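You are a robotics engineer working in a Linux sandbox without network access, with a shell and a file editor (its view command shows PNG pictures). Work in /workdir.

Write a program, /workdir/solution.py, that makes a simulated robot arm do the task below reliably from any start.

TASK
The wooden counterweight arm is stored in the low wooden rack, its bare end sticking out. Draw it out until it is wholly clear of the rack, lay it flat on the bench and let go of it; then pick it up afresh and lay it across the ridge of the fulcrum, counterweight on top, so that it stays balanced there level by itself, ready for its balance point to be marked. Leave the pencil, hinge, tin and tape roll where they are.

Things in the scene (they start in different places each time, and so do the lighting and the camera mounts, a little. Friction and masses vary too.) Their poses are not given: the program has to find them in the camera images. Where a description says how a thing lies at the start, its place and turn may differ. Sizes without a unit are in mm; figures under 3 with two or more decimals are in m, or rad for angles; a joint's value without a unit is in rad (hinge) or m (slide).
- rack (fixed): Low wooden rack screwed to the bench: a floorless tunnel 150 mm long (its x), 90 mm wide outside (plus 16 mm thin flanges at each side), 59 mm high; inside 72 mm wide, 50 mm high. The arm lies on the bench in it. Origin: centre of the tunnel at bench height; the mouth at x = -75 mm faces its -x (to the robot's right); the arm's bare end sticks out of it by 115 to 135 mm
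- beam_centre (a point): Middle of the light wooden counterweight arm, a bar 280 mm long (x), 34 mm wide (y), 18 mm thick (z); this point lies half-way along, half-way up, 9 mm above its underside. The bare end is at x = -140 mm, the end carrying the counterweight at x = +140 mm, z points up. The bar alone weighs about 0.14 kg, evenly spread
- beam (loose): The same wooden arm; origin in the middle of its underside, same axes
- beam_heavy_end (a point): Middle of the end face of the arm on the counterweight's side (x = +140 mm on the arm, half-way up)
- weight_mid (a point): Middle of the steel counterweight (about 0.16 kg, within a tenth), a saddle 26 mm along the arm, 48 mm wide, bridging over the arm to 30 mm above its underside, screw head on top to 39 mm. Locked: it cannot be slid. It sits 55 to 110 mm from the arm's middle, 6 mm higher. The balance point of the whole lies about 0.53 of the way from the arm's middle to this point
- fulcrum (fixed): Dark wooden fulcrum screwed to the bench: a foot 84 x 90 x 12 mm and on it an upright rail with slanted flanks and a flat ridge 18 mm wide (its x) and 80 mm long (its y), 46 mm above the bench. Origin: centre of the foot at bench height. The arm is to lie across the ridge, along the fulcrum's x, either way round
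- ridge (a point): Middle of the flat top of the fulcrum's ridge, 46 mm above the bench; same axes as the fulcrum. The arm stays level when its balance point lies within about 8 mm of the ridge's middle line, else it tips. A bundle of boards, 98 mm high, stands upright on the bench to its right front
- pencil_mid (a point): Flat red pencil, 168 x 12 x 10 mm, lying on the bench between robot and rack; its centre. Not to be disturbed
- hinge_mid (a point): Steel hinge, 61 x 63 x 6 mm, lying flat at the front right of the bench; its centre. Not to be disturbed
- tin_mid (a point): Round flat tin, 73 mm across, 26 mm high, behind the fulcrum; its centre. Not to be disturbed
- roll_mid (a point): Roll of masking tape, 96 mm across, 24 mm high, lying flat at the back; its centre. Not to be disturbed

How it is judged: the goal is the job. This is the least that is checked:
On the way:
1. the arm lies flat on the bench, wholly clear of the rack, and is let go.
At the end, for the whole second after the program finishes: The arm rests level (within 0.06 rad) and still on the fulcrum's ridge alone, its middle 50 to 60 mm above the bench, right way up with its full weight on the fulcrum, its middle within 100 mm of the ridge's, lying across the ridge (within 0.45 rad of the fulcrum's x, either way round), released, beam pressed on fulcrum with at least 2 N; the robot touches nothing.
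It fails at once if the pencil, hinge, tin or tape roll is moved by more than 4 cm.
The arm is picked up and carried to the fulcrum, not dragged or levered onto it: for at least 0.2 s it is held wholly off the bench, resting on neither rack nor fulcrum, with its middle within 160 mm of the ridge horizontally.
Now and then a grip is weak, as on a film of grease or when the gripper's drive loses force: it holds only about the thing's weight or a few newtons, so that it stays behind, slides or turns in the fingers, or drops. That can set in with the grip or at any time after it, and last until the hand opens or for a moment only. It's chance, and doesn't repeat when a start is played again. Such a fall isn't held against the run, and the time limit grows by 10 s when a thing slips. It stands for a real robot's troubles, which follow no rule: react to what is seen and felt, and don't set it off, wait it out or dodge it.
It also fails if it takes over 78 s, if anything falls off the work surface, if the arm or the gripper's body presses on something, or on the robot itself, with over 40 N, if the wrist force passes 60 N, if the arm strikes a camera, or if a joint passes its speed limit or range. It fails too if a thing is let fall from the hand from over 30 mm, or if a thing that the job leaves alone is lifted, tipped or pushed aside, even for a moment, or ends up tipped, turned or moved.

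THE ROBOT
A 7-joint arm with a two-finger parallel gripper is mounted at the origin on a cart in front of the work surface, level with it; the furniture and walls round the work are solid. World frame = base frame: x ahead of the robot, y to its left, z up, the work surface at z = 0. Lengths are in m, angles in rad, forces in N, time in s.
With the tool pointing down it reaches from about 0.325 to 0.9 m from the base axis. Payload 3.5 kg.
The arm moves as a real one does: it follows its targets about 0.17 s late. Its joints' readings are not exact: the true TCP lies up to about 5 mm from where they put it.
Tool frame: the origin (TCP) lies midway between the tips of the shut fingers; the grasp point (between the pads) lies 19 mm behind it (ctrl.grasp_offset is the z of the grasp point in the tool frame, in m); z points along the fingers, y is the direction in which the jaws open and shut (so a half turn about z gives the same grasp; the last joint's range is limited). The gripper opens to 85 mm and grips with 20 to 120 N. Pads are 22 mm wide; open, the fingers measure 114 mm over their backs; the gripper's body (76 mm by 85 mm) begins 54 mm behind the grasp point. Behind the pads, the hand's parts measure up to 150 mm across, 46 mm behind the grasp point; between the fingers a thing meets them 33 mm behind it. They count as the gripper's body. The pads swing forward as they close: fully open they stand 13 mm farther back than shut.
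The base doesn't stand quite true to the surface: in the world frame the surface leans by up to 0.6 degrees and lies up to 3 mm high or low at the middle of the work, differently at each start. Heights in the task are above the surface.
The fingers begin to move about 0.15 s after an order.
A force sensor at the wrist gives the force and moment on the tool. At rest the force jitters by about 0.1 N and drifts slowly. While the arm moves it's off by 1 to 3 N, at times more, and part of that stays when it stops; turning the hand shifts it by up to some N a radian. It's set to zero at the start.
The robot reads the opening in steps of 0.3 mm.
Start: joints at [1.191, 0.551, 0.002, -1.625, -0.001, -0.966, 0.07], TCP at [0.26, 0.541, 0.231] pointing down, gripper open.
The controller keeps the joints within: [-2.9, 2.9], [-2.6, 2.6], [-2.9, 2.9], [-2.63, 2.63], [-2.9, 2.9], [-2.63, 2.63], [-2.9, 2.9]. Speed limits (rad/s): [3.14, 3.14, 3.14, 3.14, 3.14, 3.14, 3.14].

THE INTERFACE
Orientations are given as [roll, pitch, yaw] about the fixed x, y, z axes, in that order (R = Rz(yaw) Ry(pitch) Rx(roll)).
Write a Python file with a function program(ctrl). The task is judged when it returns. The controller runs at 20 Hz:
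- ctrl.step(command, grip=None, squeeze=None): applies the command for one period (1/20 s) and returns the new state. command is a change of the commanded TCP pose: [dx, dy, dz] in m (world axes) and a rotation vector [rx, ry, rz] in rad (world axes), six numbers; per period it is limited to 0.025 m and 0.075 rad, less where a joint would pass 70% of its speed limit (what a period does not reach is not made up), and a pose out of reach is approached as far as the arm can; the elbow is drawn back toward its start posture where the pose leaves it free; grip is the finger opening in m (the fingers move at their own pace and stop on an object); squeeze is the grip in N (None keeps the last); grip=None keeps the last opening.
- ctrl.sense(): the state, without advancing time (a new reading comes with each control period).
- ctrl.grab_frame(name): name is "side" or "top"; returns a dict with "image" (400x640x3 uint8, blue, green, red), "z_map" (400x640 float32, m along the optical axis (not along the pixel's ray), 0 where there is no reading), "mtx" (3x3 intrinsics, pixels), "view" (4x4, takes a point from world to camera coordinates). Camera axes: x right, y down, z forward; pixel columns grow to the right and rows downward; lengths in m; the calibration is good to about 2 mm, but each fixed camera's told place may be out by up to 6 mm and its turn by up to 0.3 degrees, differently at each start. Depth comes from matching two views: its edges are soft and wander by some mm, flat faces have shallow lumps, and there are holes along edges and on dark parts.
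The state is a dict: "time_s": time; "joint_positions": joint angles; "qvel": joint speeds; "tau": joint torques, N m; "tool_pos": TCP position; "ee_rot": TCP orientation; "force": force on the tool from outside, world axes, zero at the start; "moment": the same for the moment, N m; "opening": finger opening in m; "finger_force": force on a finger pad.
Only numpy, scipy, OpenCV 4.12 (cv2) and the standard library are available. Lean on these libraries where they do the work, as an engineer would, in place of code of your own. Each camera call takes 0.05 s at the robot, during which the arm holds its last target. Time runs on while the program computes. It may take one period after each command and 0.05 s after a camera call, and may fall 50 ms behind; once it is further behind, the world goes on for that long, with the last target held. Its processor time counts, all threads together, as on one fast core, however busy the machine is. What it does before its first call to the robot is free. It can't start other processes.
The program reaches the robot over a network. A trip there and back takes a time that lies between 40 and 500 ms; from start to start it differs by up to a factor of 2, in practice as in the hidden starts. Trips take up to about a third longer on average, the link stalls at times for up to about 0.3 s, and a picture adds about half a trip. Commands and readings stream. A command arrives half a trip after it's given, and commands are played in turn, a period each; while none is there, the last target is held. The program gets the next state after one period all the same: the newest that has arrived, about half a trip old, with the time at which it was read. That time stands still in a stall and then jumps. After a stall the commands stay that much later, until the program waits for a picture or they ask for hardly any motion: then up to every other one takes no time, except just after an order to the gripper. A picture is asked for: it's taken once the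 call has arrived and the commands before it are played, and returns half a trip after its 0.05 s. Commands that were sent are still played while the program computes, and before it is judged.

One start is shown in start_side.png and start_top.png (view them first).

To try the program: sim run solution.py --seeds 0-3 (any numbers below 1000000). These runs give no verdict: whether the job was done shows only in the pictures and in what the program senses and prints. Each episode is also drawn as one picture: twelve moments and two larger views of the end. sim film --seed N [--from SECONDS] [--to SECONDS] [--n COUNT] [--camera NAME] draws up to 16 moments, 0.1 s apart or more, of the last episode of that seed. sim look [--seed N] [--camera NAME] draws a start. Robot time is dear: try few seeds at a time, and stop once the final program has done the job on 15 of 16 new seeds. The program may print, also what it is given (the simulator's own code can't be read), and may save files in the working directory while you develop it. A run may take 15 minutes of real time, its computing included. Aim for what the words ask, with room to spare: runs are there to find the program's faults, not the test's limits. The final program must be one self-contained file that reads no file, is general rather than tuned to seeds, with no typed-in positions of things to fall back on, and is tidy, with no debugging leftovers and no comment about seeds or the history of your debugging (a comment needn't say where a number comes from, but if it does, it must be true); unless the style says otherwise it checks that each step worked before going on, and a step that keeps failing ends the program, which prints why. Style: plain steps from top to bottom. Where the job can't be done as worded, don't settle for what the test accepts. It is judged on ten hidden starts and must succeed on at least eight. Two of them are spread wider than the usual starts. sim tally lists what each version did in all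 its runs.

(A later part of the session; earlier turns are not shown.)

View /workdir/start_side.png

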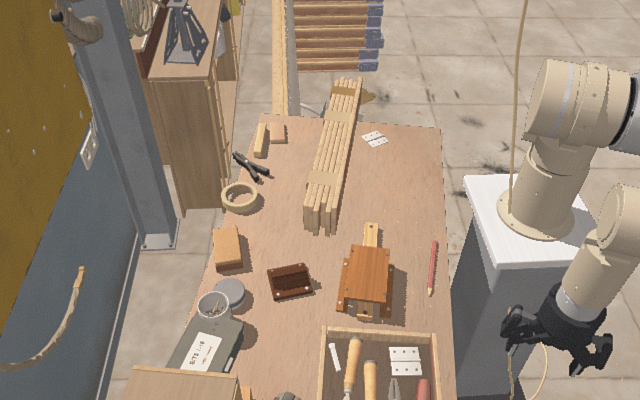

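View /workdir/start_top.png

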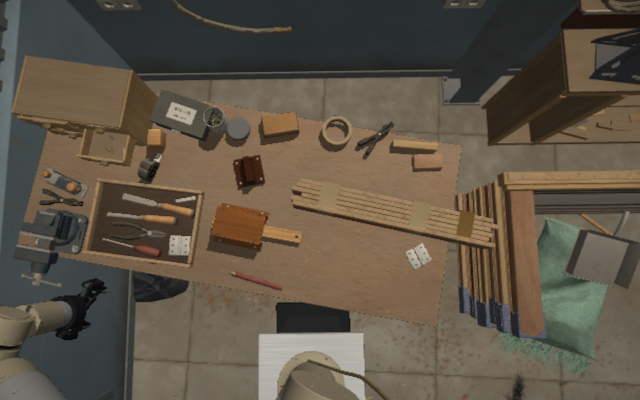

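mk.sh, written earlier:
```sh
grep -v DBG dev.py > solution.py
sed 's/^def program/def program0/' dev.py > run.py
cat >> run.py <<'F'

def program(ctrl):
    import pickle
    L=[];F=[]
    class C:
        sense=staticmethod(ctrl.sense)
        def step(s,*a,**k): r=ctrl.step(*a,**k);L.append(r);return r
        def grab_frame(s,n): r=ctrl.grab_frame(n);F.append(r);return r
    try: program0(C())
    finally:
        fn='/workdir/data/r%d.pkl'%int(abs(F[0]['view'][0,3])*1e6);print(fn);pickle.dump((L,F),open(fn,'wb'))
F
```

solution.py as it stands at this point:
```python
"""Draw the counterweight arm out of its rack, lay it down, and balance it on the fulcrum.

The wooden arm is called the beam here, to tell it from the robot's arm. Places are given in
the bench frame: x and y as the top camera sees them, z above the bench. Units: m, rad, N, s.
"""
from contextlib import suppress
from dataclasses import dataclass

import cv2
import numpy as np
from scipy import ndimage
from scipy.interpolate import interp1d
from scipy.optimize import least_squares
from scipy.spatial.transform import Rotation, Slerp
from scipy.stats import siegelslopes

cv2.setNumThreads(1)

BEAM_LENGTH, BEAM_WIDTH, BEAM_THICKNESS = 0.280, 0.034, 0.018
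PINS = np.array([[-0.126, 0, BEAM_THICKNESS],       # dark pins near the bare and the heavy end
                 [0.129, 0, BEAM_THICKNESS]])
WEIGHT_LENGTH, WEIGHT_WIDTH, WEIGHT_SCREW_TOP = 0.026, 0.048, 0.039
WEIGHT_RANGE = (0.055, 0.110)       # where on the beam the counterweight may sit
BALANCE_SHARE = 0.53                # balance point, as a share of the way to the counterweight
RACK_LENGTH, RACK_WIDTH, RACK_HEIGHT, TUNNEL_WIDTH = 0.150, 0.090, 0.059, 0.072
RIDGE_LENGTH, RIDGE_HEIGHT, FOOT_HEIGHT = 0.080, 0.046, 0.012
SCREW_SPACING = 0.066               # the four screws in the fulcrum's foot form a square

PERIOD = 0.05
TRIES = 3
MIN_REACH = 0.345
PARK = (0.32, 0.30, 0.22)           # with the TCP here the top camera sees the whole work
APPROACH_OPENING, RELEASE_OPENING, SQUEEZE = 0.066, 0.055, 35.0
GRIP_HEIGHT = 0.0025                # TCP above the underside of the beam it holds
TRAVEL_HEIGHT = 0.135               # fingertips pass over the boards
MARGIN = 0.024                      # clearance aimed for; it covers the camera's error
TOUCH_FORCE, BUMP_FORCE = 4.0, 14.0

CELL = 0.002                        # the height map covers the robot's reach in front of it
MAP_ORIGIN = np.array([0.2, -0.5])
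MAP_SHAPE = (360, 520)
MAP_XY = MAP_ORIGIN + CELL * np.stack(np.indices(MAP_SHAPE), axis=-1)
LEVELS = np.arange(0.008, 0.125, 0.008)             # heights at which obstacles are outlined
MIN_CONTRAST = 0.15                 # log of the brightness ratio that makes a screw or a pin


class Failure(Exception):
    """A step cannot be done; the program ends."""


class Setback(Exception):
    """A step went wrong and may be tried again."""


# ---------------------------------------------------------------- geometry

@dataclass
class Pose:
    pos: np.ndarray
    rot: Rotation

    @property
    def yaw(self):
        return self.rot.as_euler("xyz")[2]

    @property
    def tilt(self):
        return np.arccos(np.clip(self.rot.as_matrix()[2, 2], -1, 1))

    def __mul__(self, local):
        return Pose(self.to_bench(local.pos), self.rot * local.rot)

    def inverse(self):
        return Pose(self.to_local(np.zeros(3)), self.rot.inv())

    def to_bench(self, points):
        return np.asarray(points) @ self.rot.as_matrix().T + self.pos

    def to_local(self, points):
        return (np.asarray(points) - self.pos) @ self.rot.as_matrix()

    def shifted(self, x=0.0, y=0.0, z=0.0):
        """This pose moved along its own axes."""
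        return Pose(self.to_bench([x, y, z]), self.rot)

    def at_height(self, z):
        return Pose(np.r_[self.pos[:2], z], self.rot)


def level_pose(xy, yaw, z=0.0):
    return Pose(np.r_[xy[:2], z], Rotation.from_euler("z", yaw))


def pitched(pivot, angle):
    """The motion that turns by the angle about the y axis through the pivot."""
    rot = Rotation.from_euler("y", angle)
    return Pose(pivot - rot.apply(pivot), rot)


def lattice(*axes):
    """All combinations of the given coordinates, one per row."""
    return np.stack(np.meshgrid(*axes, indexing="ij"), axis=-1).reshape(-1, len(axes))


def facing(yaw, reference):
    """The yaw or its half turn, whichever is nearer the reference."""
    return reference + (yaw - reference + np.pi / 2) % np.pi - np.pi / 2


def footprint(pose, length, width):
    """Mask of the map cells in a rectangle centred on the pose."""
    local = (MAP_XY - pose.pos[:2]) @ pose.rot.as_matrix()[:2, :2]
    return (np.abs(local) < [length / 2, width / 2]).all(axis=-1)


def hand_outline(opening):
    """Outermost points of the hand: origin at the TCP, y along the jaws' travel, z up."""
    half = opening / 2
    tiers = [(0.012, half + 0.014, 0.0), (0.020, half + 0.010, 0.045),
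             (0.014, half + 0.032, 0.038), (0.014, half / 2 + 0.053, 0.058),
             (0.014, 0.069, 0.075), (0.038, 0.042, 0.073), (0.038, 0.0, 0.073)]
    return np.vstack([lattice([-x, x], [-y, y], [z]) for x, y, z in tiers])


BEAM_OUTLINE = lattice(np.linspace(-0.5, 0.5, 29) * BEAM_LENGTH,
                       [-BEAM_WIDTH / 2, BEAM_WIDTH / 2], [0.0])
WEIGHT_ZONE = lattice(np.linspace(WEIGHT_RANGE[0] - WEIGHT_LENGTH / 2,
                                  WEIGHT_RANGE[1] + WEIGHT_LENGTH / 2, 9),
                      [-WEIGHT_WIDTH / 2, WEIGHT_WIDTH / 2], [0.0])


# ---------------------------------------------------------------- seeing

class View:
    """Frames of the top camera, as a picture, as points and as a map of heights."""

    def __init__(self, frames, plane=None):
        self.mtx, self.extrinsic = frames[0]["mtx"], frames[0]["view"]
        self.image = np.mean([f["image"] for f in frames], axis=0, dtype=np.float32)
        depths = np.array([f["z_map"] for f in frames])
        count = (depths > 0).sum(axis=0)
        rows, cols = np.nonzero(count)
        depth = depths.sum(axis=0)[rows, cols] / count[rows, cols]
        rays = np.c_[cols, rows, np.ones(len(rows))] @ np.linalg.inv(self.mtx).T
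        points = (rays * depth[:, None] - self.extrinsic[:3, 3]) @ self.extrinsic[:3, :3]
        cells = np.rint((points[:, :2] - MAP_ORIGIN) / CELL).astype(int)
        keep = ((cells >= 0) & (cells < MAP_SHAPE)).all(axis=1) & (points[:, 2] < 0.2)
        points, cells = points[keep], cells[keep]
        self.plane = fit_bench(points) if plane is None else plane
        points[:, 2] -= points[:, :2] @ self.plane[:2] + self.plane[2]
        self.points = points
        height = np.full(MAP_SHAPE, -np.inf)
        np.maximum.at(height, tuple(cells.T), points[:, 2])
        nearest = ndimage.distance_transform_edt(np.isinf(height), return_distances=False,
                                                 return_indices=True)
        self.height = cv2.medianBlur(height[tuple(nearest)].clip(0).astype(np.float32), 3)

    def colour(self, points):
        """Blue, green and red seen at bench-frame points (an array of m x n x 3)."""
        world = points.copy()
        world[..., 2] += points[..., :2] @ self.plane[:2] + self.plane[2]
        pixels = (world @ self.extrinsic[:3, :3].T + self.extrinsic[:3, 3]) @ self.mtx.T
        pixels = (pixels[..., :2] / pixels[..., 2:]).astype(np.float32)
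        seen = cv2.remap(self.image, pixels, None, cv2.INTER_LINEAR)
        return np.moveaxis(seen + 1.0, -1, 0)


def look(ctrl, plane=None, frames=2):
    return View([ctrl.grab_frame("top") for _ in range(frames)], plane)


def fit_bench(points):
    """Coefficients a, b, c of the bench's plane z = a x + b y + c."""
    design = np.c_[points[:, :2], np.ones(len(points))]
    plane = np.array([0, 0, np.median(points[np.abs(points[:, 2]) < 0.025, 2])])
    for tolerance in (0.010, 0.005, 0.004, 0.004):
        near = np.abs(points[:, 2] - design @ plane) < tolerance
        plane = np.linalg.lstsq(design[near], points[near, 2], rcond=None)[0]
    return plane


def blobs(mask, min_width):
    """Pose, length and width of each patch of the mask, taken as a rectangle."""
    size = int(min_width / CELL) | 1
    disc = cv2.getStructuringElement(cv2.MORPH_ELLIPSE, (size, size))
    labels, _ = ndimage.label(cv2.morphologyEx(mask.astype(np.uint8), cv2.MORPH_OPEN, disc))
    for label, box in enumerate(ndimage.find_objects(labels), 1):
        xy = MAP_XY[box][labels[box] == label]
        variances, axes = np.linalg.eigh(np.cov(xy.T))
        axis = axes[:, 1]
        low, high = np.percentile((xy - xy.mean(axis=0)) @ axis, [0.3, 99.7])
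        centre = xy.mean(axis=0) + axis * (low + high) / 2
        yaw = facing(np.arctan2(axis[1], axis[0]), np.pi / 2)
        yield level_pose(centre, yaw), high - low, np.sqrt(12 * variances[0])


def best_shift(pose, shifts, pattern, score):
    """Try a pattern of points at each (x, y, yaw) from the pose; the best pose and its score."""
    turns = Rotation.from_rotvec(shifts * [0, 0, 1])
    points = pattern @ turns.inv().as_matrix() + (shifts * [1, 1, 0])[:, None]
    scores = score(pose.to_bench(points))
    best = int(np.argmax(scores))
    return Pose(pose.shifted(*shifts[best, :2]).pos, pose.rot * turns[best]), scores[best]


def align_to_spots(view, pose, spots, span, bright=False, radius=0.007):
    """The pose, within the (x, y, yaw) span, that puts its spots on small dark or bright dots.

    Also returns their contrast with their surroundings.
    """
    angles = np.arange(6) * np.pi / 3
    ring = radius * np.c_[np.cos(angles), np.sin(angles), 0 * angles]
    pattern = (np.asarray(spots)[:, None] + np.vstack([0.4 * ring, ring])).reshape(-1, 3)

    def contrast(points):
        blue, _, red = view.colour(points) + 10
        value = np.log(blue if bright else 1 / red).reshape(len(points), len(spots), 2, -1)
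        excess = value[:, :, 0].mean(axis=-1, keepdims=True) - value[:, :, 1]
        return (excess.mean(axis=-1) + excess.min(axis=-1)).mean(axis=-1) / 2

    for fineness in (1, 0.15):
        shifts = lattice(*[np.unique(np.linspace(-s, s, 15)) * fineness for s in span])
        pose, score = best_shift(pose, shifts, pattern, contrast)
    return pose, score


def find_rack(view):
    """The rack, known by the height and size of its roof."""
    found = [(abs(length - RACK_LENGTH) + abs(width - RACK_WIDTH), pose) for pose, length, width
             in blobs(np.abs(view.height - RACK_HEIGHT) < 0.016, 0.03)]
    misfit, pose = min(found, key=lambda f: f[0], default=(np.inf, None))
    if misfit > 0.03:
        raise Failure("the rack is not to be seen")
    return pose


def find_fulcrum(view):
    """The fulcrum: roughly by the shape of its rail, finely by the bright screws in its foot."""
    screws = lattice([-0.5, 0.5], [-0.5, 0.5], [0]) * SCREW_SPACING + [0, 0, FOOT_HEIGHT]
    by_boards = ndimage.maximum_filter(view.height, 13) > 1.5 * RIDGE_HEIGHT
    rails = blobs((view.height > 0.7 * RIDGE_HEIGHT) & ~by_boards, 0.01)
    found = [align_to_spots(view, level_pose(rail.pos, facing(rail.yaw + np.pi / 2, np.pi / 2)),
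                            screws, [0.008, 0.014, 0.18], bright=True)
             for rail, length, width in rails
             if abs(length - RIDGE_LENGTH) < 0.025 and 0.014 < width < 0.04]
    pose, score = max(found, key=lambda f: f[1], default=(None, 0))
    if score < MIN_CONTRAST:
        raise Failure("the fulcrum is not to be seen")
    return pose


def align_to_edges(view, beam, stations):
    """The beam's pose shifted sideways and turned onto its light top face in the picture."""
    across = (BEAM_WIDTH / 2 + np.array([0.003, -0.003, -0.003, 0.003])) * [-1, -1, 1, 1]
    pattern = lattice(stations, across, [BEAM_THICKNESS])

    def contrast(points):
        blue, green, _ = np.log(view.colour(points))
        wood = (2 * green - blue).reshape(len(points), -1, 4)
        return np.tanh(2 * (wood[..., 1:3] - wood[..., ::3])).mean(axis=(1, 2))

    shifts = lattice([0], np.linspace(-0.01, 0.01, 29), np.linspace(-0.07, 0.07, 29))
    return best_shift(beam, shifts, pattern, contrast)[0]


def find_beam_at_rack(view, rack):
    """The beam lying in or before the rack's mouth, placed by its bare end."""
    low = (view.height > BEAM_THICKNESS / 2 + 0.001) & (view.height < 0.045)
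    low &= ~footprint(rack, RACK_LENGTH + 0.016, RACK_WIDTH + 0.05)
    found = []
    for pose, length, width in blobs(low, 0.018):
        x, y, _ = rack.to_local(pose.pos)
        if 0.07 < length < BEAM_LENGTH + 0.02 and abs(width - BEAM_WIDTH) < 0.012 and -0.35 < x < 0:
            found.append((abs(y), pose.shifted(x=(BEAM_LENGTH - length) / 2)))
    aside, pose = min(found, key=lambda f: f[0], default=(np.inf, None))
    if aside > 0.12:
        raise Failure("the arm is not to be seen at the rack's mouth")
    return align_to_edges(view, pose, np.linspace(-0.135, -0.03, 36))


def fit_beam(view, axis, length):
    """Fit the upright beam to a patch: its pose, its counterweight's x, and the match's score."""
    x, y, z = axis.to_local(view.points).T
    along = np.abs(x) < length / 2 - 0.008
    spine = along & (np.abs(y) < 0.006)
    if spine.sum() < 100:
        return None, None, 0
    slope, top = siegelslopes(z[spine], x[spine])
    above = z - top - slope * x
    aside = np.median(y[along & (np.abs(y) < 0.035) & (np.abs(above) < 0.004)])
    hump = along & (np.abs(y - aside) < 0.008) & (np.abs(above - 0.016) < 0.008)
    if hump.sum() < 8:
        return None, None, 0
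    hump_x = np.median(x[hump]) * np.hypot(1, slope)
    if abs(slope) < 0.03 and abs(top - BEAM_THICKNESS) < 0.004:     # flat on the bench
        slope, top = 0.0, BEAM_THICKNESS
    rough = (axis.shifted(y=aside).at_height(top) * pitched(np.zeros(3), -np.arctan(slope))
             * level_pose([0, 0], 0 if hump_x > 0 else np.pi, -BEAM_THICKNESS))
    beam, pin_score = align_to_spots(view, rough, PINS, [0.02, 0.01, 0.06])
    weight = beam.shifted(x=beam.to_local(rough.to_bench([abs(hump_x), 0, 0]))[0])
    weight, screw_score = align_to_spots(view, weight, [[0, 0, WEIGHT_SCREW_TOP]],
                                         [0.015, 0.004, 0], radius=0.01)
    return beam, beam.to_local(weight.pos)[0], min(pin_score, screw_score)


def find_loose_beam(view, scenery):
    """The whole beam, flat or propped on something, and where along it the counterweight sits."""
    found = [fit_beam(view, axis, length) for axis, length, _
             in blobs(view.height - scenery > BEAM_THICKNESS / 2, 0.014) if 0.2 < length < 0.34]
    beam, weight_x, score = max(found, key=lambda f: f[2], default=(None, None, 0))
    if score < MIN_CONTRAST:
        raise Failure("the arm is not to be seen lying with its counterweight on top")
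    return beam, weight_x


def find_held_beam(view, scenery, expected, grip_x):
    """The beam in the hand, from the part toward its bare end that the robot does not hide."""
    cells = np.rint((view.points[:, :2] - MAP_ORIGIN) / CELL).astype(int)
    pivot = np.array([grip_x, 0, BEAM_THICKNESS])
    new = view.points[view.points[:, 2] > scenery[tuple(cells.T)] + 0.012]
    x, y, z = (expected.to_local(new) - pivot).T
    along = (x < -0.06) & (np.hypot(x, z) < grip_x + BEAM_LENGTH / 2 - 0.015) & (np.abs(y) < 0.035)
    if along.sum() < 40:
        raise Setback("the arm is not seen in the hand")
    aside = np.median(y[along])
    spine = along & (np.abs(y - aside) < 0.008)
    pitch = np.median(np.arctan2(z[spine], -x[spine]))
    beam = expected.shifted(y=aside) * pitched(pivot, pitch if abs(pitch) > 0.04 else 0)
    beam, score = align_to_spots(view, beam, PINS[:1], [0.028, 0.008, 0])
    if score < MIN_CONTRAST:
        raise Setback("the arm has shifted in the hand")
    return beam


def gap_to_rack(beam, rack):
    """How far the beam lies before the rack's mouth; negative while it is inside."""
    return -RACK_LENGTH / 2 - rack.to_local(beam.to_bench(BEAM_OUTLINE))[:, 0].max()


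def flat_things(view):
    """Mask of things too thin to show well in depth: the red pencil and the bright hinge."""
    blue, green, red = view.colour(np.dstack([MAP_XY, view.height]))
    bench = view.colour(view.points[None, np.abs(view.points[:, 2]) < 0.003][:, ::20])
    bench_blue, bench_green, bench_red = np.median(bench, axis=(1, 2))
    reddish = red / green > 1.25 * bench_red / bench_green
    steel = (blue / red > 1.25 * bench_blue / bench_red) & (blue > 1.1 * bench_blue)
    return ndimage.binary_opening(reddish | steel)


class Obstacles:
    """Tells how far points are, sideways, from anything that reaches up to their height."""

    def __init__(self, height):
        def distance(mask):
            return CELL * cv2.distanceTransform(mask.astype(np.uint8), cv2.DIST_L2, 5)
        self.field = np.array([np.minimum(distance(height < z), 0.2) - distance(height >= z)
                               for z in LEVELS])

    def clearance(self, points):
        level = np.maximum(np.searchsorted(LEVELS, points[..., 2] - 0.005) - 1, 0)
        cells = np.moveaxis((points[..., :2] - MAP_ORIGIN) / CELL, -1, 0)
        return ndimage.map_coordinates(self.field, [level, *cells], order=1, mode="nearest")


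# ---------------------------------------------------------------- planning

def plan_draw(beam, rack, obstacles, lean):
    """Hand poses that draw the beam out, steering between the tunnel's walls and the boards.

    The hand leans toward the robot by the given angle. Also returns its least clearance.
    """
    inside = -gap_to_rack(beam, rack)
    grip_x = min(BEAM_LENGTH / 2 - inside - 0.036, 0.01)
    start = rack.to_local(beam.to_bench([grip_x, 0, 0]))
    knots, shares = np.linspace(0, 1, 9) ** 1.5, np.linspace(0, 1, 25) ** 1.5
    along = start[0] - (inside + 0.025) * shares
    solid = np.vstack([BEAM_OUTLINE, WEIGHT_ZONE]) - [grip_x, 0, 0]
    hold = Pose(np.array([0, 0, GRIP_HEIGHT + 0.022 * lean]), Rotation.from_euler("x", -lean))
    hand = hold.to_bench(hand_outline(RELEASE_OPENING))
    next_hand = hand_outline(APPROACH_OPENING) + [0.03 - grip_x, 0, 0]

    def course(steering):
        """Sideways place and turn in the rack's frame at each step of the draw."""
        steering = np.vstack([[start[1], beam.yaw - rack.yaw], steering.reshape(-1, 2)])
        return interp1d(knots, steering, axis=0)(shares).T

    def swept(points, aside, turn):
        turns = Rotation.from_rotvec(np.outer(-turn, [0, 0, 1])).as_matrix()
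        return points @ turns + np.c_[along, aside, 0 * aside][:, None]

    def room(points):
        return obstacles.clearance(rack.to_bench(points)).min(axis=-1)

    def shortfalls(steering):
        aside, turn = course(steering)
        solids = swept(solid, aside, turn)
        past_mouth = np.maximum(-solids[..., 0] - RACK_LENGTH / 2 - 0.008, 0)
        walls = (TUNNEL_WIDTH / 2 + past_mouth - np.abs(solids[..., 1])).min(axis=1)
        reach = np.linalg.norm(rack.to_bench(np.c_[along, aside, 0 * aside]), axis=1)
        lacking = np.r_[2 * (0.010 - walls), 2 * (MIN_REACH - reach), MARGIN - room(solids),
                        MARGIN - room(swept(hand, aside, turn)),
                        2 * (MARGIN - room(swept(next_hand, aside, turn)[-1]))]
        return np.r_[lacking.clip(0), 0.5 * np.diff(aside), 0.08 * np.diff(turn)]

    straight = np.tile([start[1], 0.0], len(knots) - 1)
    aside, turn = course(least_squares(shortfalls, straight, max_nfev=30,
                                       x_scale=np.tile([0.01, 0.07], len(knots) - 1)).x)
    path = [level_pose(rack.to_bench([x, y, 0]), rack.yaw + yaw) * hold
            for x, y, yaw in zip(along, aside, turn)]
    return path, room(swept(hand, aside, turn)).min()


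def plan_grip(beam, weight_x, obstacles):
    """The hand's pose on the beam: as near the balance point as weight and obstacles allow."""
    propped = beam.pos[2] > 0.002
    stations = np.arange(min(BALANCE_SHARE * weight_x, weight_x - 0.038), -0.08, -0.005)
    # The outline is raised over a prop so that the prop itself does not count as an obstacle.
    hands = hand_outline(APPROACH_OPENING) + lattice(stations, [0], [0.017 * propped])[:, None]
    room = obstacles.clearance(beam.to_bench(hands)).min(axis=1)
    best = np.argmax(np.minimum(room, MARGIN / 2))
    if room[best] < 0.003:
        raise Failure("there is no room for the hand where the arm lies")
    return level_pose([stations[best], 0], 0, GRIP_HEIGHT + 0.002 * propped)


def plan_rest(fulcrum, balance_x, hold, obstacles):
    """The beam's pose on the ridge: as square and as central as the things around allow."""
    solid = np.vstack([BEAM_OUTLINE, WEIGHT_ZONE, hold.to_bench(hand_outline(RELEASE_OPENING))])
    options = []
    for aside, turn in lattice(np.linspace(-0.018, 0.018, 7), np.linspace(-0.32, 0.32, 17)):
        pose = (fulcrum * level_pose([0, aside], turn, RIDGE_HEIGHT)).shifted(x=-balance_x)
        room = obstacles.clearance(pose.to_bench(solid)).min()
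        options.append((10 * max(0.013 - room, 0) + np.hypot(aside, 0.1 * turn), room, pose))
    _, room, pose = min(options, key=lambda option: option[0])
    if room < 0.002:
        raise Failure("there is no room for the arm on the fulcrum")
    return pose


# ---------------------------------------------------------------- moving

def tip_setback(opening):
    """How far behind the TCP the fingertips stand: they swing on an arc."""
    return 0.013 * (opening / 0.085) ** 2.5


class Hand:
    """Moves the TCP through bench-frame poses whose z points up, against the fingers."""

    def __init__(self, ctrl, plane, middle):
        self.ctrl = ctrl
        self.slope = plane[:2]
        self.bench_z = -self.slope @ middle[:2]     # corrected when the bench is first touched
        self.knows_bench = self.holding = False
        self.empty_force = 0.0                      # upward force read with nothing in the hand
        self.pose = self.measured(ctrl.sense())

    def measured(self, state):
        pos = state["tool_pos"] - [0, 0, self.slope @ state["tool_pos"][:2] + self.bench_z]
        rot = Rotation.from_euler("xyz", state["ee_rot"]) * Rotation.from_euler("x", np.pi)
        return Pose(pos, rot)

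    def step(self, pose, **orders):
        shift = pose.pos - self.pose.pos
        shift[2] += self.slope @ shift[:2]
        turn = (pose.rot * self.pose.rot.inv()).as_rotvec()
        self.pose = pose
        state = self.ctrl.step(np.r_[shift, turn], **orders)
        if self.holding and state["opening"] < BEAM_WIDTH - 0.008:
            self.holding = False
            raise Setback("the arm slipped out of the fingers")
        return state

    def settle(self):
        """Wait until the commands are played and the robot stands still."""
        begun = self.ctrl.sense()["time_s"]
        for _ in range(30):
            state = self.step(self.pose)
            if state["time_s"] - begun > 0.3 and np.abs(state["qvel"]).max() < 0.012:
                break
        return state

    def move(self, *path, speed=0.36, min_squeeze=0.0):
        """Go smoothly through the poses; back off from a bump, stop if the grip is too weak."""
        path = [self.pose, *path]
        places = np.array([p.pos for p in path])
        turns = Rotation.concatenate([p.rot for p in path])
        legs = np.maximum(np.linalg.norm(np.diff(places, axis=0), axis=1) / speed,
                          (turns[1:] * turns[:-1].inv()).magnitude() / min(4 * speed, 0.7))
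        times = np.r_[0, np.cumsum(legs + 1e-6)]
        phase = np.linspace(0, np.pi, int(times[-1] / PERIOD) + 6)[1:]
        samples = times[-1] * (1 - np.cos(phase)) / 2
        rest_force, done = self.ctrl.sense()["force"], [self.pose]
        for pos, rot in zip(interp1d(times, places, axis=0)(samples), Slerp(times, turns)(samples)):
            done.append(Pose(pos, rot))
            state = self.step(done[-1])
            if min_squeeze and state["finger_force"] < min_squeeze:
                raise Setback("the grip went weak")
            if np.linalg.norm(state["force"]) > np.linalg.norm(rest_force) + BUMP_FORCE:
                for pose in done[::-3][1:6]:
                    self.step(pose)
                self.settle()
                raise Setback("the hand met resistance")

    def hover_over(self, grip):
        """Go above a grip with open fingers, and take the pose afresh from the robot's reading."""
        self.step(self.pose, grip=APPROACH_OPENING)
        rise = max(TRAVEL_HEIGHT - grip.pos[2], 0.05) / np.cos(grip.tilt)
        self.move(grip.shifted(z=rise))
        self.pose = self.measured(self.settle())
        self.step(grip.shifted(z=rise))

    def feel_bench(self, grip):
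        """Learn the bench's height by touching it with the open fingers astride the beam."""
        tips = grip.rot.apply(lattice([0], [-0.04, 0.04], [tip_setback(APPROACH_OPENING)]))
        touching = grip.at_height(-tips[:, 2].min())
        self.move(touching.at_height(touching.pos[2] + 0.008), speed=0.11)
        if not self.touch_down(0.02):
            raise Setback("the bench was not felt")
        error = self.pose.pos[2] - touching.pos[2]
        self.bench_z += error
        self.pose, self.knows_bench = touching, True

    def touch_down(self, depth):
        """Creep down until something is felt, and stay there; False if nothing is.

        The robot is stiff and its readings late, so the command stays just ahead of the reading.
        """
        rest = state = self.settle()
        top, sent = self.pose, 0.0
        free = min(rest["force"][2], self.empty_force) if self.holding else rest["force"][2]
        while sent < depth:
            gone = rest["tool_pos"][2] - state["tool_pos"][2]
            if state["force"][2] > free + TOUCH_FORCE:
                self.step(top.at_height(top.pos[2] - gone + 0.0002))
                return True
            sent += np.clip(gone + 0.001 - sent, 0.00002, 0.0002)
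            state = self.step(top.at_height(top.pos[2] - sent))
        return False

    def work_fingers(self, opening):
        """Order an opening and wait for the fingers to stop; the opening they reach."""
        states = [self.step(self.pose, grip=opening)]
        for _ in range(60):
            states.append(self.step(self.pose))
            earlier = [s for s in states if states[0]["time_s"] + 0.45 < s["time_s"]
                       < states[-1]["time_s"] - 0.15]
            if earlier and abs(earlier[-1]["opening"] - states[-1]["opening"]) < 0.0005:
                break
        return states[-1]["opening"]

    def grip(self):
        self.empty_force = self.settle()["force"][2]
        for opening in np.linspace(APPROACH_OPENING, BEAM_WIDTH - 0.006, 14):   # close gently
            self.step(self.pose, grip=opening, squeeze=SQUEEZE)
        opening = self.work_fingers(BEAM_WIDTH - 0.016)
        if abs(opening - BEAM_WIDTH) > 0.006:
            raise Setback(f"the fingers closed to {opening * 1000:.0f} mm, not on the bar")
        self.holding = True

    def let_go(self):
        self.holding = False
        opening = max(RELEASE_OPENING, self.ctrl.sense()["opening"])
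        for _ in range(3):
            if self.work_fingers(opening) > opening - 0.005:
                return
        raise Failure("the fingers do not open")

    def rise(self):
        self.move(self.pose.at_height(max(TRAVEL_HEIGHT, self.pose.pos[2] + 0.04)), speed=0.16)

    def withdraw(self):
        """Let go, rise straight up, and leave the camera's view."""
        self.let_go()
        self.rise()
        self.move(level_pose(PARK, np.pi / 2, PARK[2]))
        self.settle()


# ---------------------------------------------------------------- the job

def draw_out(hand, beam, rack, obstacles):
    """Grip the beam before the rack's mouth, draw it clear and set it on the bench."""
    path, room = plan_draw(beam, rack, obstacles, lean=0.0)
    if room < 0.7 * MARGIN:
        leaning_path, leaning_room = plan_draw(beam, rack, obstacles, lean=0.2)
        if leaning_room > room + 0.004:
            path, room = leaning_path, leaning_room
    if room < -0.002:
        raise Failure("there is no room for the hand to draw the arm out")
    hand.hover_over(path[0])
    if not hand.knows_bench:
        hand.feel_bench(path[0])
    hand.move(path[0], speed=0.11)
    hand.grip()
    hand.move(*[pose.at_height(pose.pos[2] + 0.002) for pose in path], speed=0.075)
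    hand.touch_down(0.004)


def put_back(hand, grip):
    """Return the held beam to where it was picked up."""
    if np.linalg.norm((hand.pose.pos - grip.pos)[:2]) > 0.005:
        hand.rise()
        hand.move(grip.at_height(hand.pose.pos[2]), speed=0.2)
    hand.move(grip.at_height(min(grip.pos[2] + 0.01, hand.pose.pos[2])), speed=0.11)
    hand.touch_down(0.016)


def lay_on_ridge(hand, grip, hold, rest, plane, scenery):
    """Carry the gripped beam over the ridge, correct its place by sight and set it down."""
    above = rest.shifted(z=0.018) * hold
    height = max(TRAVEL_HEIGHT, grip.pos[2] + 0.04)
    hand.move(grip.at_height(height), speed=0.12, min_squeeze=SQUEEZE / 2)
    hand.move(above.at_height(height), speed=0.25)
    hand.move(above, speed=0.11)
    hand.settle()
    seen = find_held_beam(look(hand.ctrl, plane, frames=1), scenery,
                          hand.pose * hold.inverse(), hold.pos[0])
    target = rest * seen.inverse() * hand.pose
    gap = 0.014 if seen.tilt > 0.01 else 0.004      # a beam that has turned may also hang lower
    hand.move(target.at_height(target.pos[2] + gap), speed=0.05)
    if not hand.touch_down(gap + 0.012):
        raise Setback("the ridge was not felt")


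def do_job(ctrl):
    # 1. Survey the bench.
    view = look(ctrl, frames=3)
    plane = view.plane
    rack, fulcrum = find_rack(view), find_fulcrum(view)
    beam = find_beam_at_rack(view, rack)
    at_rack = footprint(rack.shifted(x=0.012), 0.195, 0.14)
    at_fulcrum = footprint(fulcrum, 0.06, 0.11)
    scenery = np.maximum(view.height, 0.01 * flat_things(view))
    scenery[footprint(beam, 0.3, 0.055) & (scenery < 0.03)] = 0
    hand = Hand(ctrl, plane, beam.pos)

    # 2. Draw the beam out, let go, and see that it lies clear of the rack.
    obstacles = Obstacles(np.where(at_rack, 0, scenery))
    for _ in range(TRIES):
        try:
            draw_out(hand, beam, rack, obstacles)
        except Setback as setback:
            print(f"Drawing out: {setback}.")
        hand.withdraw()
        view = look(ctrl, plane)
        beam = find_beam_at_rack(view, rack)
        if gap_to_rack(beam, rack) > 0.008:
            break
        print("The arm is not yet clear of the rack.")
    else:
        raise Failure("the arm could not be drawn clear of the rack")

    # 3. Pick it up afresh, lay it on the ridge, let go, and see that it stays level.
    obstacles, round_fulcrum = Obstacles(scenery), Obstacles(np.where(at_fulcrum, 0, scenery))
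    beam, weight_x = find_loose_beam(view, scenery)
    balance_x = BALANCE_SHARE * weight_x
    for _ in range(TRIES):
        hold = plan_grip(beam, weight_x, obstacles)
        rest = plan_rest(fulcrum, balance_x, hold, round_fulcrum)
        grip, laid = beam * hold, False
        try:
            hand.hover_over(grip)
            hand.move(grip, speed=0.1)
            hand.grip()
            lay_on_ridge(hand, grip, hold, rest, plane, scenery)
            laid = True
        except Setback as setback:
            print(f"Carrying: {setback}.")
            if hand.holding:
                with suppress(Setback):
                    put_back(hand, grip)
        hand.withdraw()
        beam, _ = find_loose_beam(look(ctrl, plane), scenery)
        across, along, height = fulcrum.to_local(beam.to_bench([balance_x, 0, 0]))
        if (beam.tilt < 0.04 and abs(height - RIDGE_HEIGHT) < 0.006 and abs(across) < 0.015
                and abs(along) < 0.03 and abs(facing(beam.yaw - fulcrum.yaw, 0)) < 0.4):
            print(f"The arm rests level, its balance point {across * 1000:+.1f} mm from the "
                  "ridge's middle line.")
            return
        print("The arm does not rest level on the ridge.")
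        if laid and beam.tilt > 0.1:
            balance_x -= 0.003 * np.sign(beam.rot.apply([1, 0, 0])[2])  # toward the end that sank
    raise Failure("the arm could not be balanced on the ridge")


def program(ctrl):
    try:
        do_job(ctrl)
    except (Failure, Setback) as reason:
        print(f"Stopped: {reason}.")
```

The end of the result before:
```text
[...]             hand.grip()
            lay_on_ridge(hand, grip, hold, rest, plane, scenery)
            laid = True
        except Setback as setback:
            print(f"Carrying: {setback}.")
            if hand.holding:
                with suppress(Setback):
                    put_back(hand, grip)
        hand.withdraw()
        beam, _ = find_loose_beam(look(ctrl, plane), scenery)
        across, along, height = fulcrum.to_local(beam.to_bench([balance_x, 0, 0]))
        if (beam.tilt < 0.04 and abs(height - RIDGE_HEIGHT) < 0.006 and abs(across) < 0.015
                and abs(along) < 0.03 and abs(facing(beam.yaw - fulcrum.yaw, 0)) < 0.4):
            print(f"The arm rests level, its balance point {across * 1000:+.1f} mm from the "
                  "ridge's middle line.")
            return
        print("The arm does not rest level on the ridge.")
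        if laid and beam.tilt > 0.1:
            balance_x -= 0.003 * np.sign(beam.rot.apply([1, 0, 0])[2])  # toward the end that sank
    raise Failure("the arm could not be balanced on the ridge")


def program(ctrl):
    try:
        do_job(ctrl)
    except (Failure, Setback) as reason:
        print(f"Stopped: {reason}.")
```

```bash
cd /workdir; sed -i 's/        self.step(grip.shifted(z=rise))/        self.move(grip.shifted(z=rise))/' dev.py; sh mk.sh; grep -c DBG solution.py; sim run solution.py --seeds 100-107
```

```text
0
seed 100: ran (40.74 s, 0.45 s of it while the program computed)
  peaks (forces smoothed over 0.04 s; joint_speed as a share of its limit): {'wrist_N': 15.97, 'joint_speed': 0.42}
  printed:
    The arm rests level, its balance point -0.3 mm from the ridge's middle line.
seed 101: ran (40.46 s, 0.38 s of it while the program computed)
  peaks (forces smoothed over 0.04 s; joint_speed as a share of its limit): {'wrist_N': 12.72, 'joint_speed': 0.39}
  printed:
    The arm rests level, its balance point +0.5 mm from the ridge's middle line.
seed 102: ran (40.0 s, 0.53 s of it while the program computed)
  peaks (forces smoothed over 0.04 s; joint_speed as a share of its limit): {'wrist_N': 17.04, 'joint_speed': 0.42}
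  printed:
    The arm rests level, its balance point -1.2 mm from the ridge's middle line.
seed 103: ran (41.18 s, 0.43 s of it while the program computed)
  peaks (forces smoothed over 0.04 s; joint_speed as a share of its limit): {'wrist_N': 11.01, 'joint_speed': 0.43}
  printed:
    The arm rests level, its balance point +0.0 mm from the ridge's middle line.
seed 104: ran (53.79 s, 0.59 s of it while the program computed)
  peaks (forces smoothed over 0.04 s; joint_speed as a share of its limit): {'wrist_N': 14.6, 'joint_speed': 0.36}
  printed:
    Carrying: the grip went weak.
    The arm does not rest level on the ridge.
    The arm rests level, its balance point +0.4 mm from the ridge's middle line.
seed 105: ran (42.51 s, 0.3 s of it while the program computed)
  peaks (forces smoothed over 0.04 s; joint_speed as a share of its limit): {'wrist_N': 15.21, 'joint_speed': 0.4}
  printed:
    The arm rests level, its balance point -0.3 mm from the ridge's middle line.
seed 106: ran (39.24 s, 0.48 s of it while the program computed)
  peaks (forces smoothed over 0.04 s; joint_speed as a share of its limit): {'wrist_N': 14.72, 'joint_speed': 0.4}
  printed:
    The arm rests level, its balance point +0.5 mm from the ridge's middle line.
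seed 107: ran (38.7 s, 0.42 s of it while the program computed)
  peaks (forces smoothed over 0.04 s; joint_speed as a share of its limit): {'wrist_N': 12.72, 'joint_speed': 0.4}
  printed:
    The arm rests level, its balance point +0.2 mm from the ridge's middle line.
seed 100 drawn, picture: /workdir/pics/film_42_100.png
seed 101 drawn, picture: /workdir/pics/film_42_101.png
seed 102 drawn, picture: /workdir/pics/film_42_102.png
seed 103 drawn, picture: /workdir/pics/film_42_103.png
seed 104 drawn, picture: /workdir/pics/film_42_104.png
seed 105 drawn, picture: /workdir/pics/film_42_105.png
seed 106 drawn, picture: /workdir/pics/film_42_106.png
seed 107 drawn, picture: /workdir/pics/film_42_107.png
8 run
```

```bash
cd /workdir; sim run solution.py --seeds 108-115 | grep -v drawn; sim tally; python3 - <<'E'
import cv2,glob,numpy as np
ims=[]
for s in range(100,116):
    im=cv2.imread(glob.glob(f'pics/film_*_{s}.png')[0])
    t=np.hstack([im[790:1090,130:430],im[820:1120,760:960]]);cv2.putText(t,str(s),(5,20),0,.7,(0,255,0),2);ims.append(t)
cv2.imwrite('a.png',np.vstack([np.hstack(ims[i:i+4]) for i in range(0,16,4)]))
E
```

View /workdir/a.png

```text
seed 108: ran (40.05 s, 0.42 s of it while the program computed)
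  peaks (forces smoothed over 0.04 s; joint_speed as a share of its limit): {'wrist_N': 16.83, 'joint_speed': 0.41}
  printed:
    The arm rests level, its balance point +0.9 mm from the ridge's middle line.
seed 109: ran (38.24 s, 0.32 s of it while the program computed)
  peaks (forces smoothed over 0.04 s; joint_speed as a share of its limit): {'wrist_N': 13.72, 'joint_speed': 0.39}
  printed:
    The arm rests level, its balance point -0.2 mm from the ridge's middle line.
seed 110: ran (47.33 s, 0.41 s of it while the program computed)
  peaks (forces smoothed over 0.04 s; joint_speed as a share of its limit): {'wrist_N': 17.92, 'joint_speed': 0.38}
  printed:
    Carrying: the grip went weak.
    The arm does not rest level on the ridge.
    The arm rests level, its balance point +0.9 mm from the ridge's middle line.
seed 111: ran (40.04 s, 0.47 s of it while the program computed)
  peaks (forces smoothed over 0.04 s; joint_speed as a share of its limit): {'wrist_N': 17.66, 'joint_speed': 0.4}
  printed:
    The arm rests level, its balance point +0.1 mm from the ridge's middle line.
seed 112: ran (42.7 s, 0.69 s of it while the program computed)
  peaks (forces smoothed over 0.04 s; joint_speed as a share of its limit): {'wrist_N': 17.19, 'joint_speed': 0.37}
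  printed:
    The arm rests level, its balance point +0.5 mm from the ridge's middle line.
seed 113: ran (41.87 s, 0.72 s of it while the program computed)
  peaks (forces smoothed over 0.04 s; joint_speed as a share of its limit): {'wrist_N': 17.87, 'joint_speed': 0.44}
  printed:
    The arm rests level, its balance point -0.5 mm from the ridge's middle line.
seed 114: ran (52.75 s, 0.42 s of it while the program computed)
  peaks (forces smoothed over 0.04 s; joint_speed as a share of its limit): {'wrist_N': 13.75, 'joint_speed': 0.44}
  printed:
    Carrying: the grip went weak.
    The arm does not rest level on the ridge.
    The arm rests level, its balance point +0.1 mm from the ridge's middle line.
seed 115: ran (64.74 s, 0.45 s of it while the program computed)
  peaks (forces smoothed over 0.04 s; joint_speed as a share of its limit): {'wrist_N': 15.11, 'joint_speed': 0.43}
  printed:
    Carrying: the grip went weak.
    The arm does not rest level on the ridge.
    Carrying: the grip went weak.
    The arm does not rest level on the ridge.
    The arm rests level, its balance point -0.1 mm from the ridge's middle line.
8 run
versions 1-2: 7 runs
version 3, cap.py: 6 runs, on seeds 14,20,25,29,32,35; peak wrist force 0 N, highest fall 0 mm, largest shift of a thing to be left alone 0 mm
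version 4, e2.py: 2 runs, on seeds 1,29; peak wrist force 0 N, highest fall 0 mm, largest shift of a thing to be left alone 0 mm
version 5, e2.py: 2 runs, on seeds 1,29; peak wrist force 18 N, highest fall 0 mm, largest shift of a thing to be left alone 0 mm
version 6, run.py: 3 runs, on seeds 0-2; peak wrist force 30 N, highest fall 0 mm, largest shift of a thing to be left alone 0 mm
version 7, run.py: 8 runs, on seeds 10,14,17,20,25,29,32,35; peak wrist force 20 N, highest fall 0 mm, largest shift of a thing to be left alone 0 mm
version 8, inject.py: 1 runs, on seeds 3; peak wrist force 20 N, highest fall 34 mm, largest shift of a thing to be left alone 0 mm
version 9, inject.py: 1 runs, on seeds 4; peak wrist force 14 N, highest fall 17 mm, largest shift of a thing to be left alone 0 mm
version 10, inject.py: 1 runs, on seeds 5; peak wrist force 15 N, highest fall 96 mm, largest shift of a thing to be left alone 0 mm
version 11, inject.py: 1 runs, on seeds 6; peak wrist force 16 N, highest fall 0 mm, largest shift of a thing to be left alone 0 mm
version 12, inject.py: 1 runs, on seeds 7; peak wrist force 16 N, highest fall 0 mm, largest shift of a thing to be left alone 0 mm
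version 13, inject.py: 1 runs, on seeds 8; peak wrist force 16 N, highest fall 0 mm, largest shift of a thing to be left alone 0 mm
version 14, solution.py as it stands: 16 runs, on seeds 100-115; peak wrist force 18 N, highest fall 0 mm, largest shift of a thing to be left alone 0 mm
```

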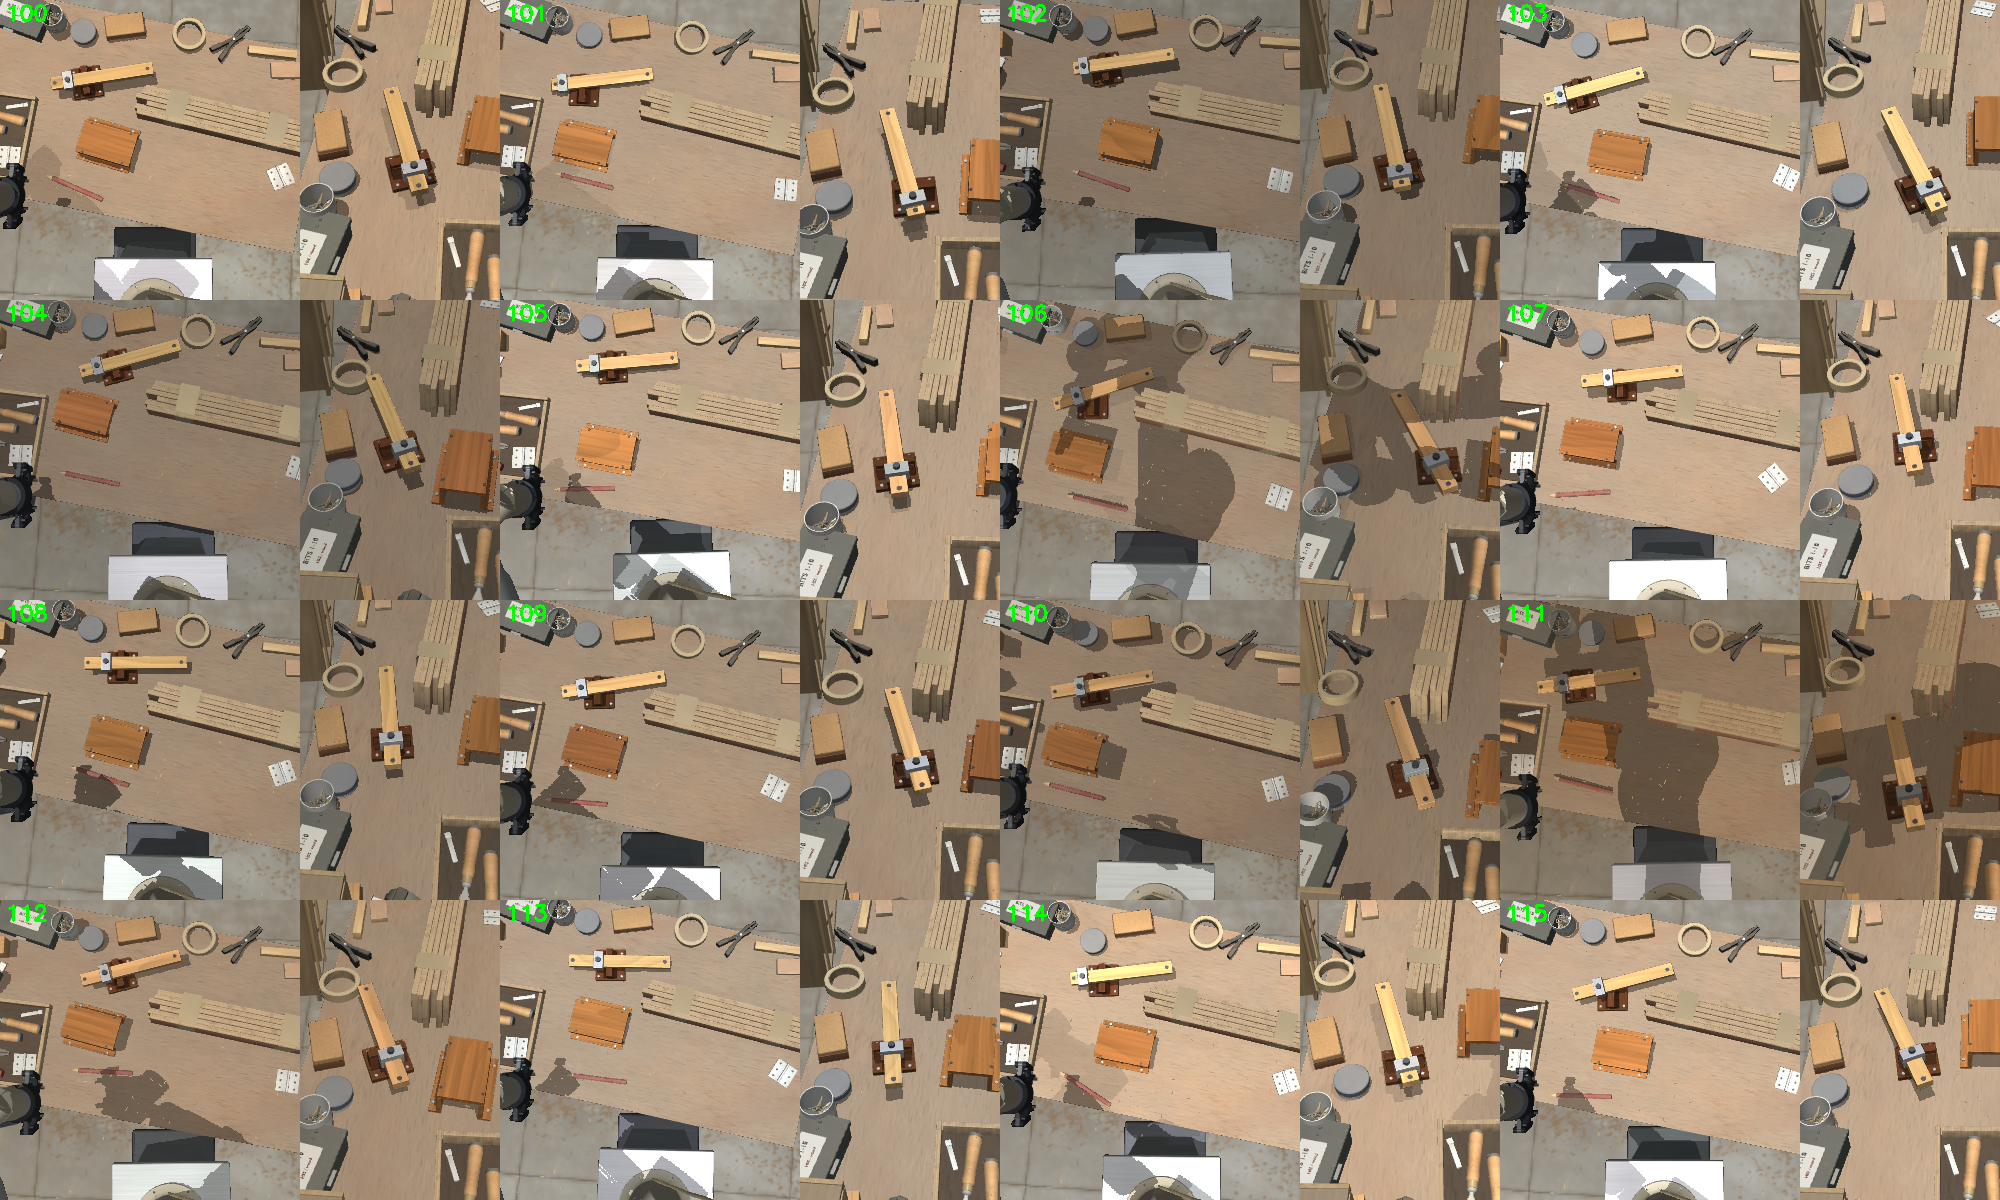

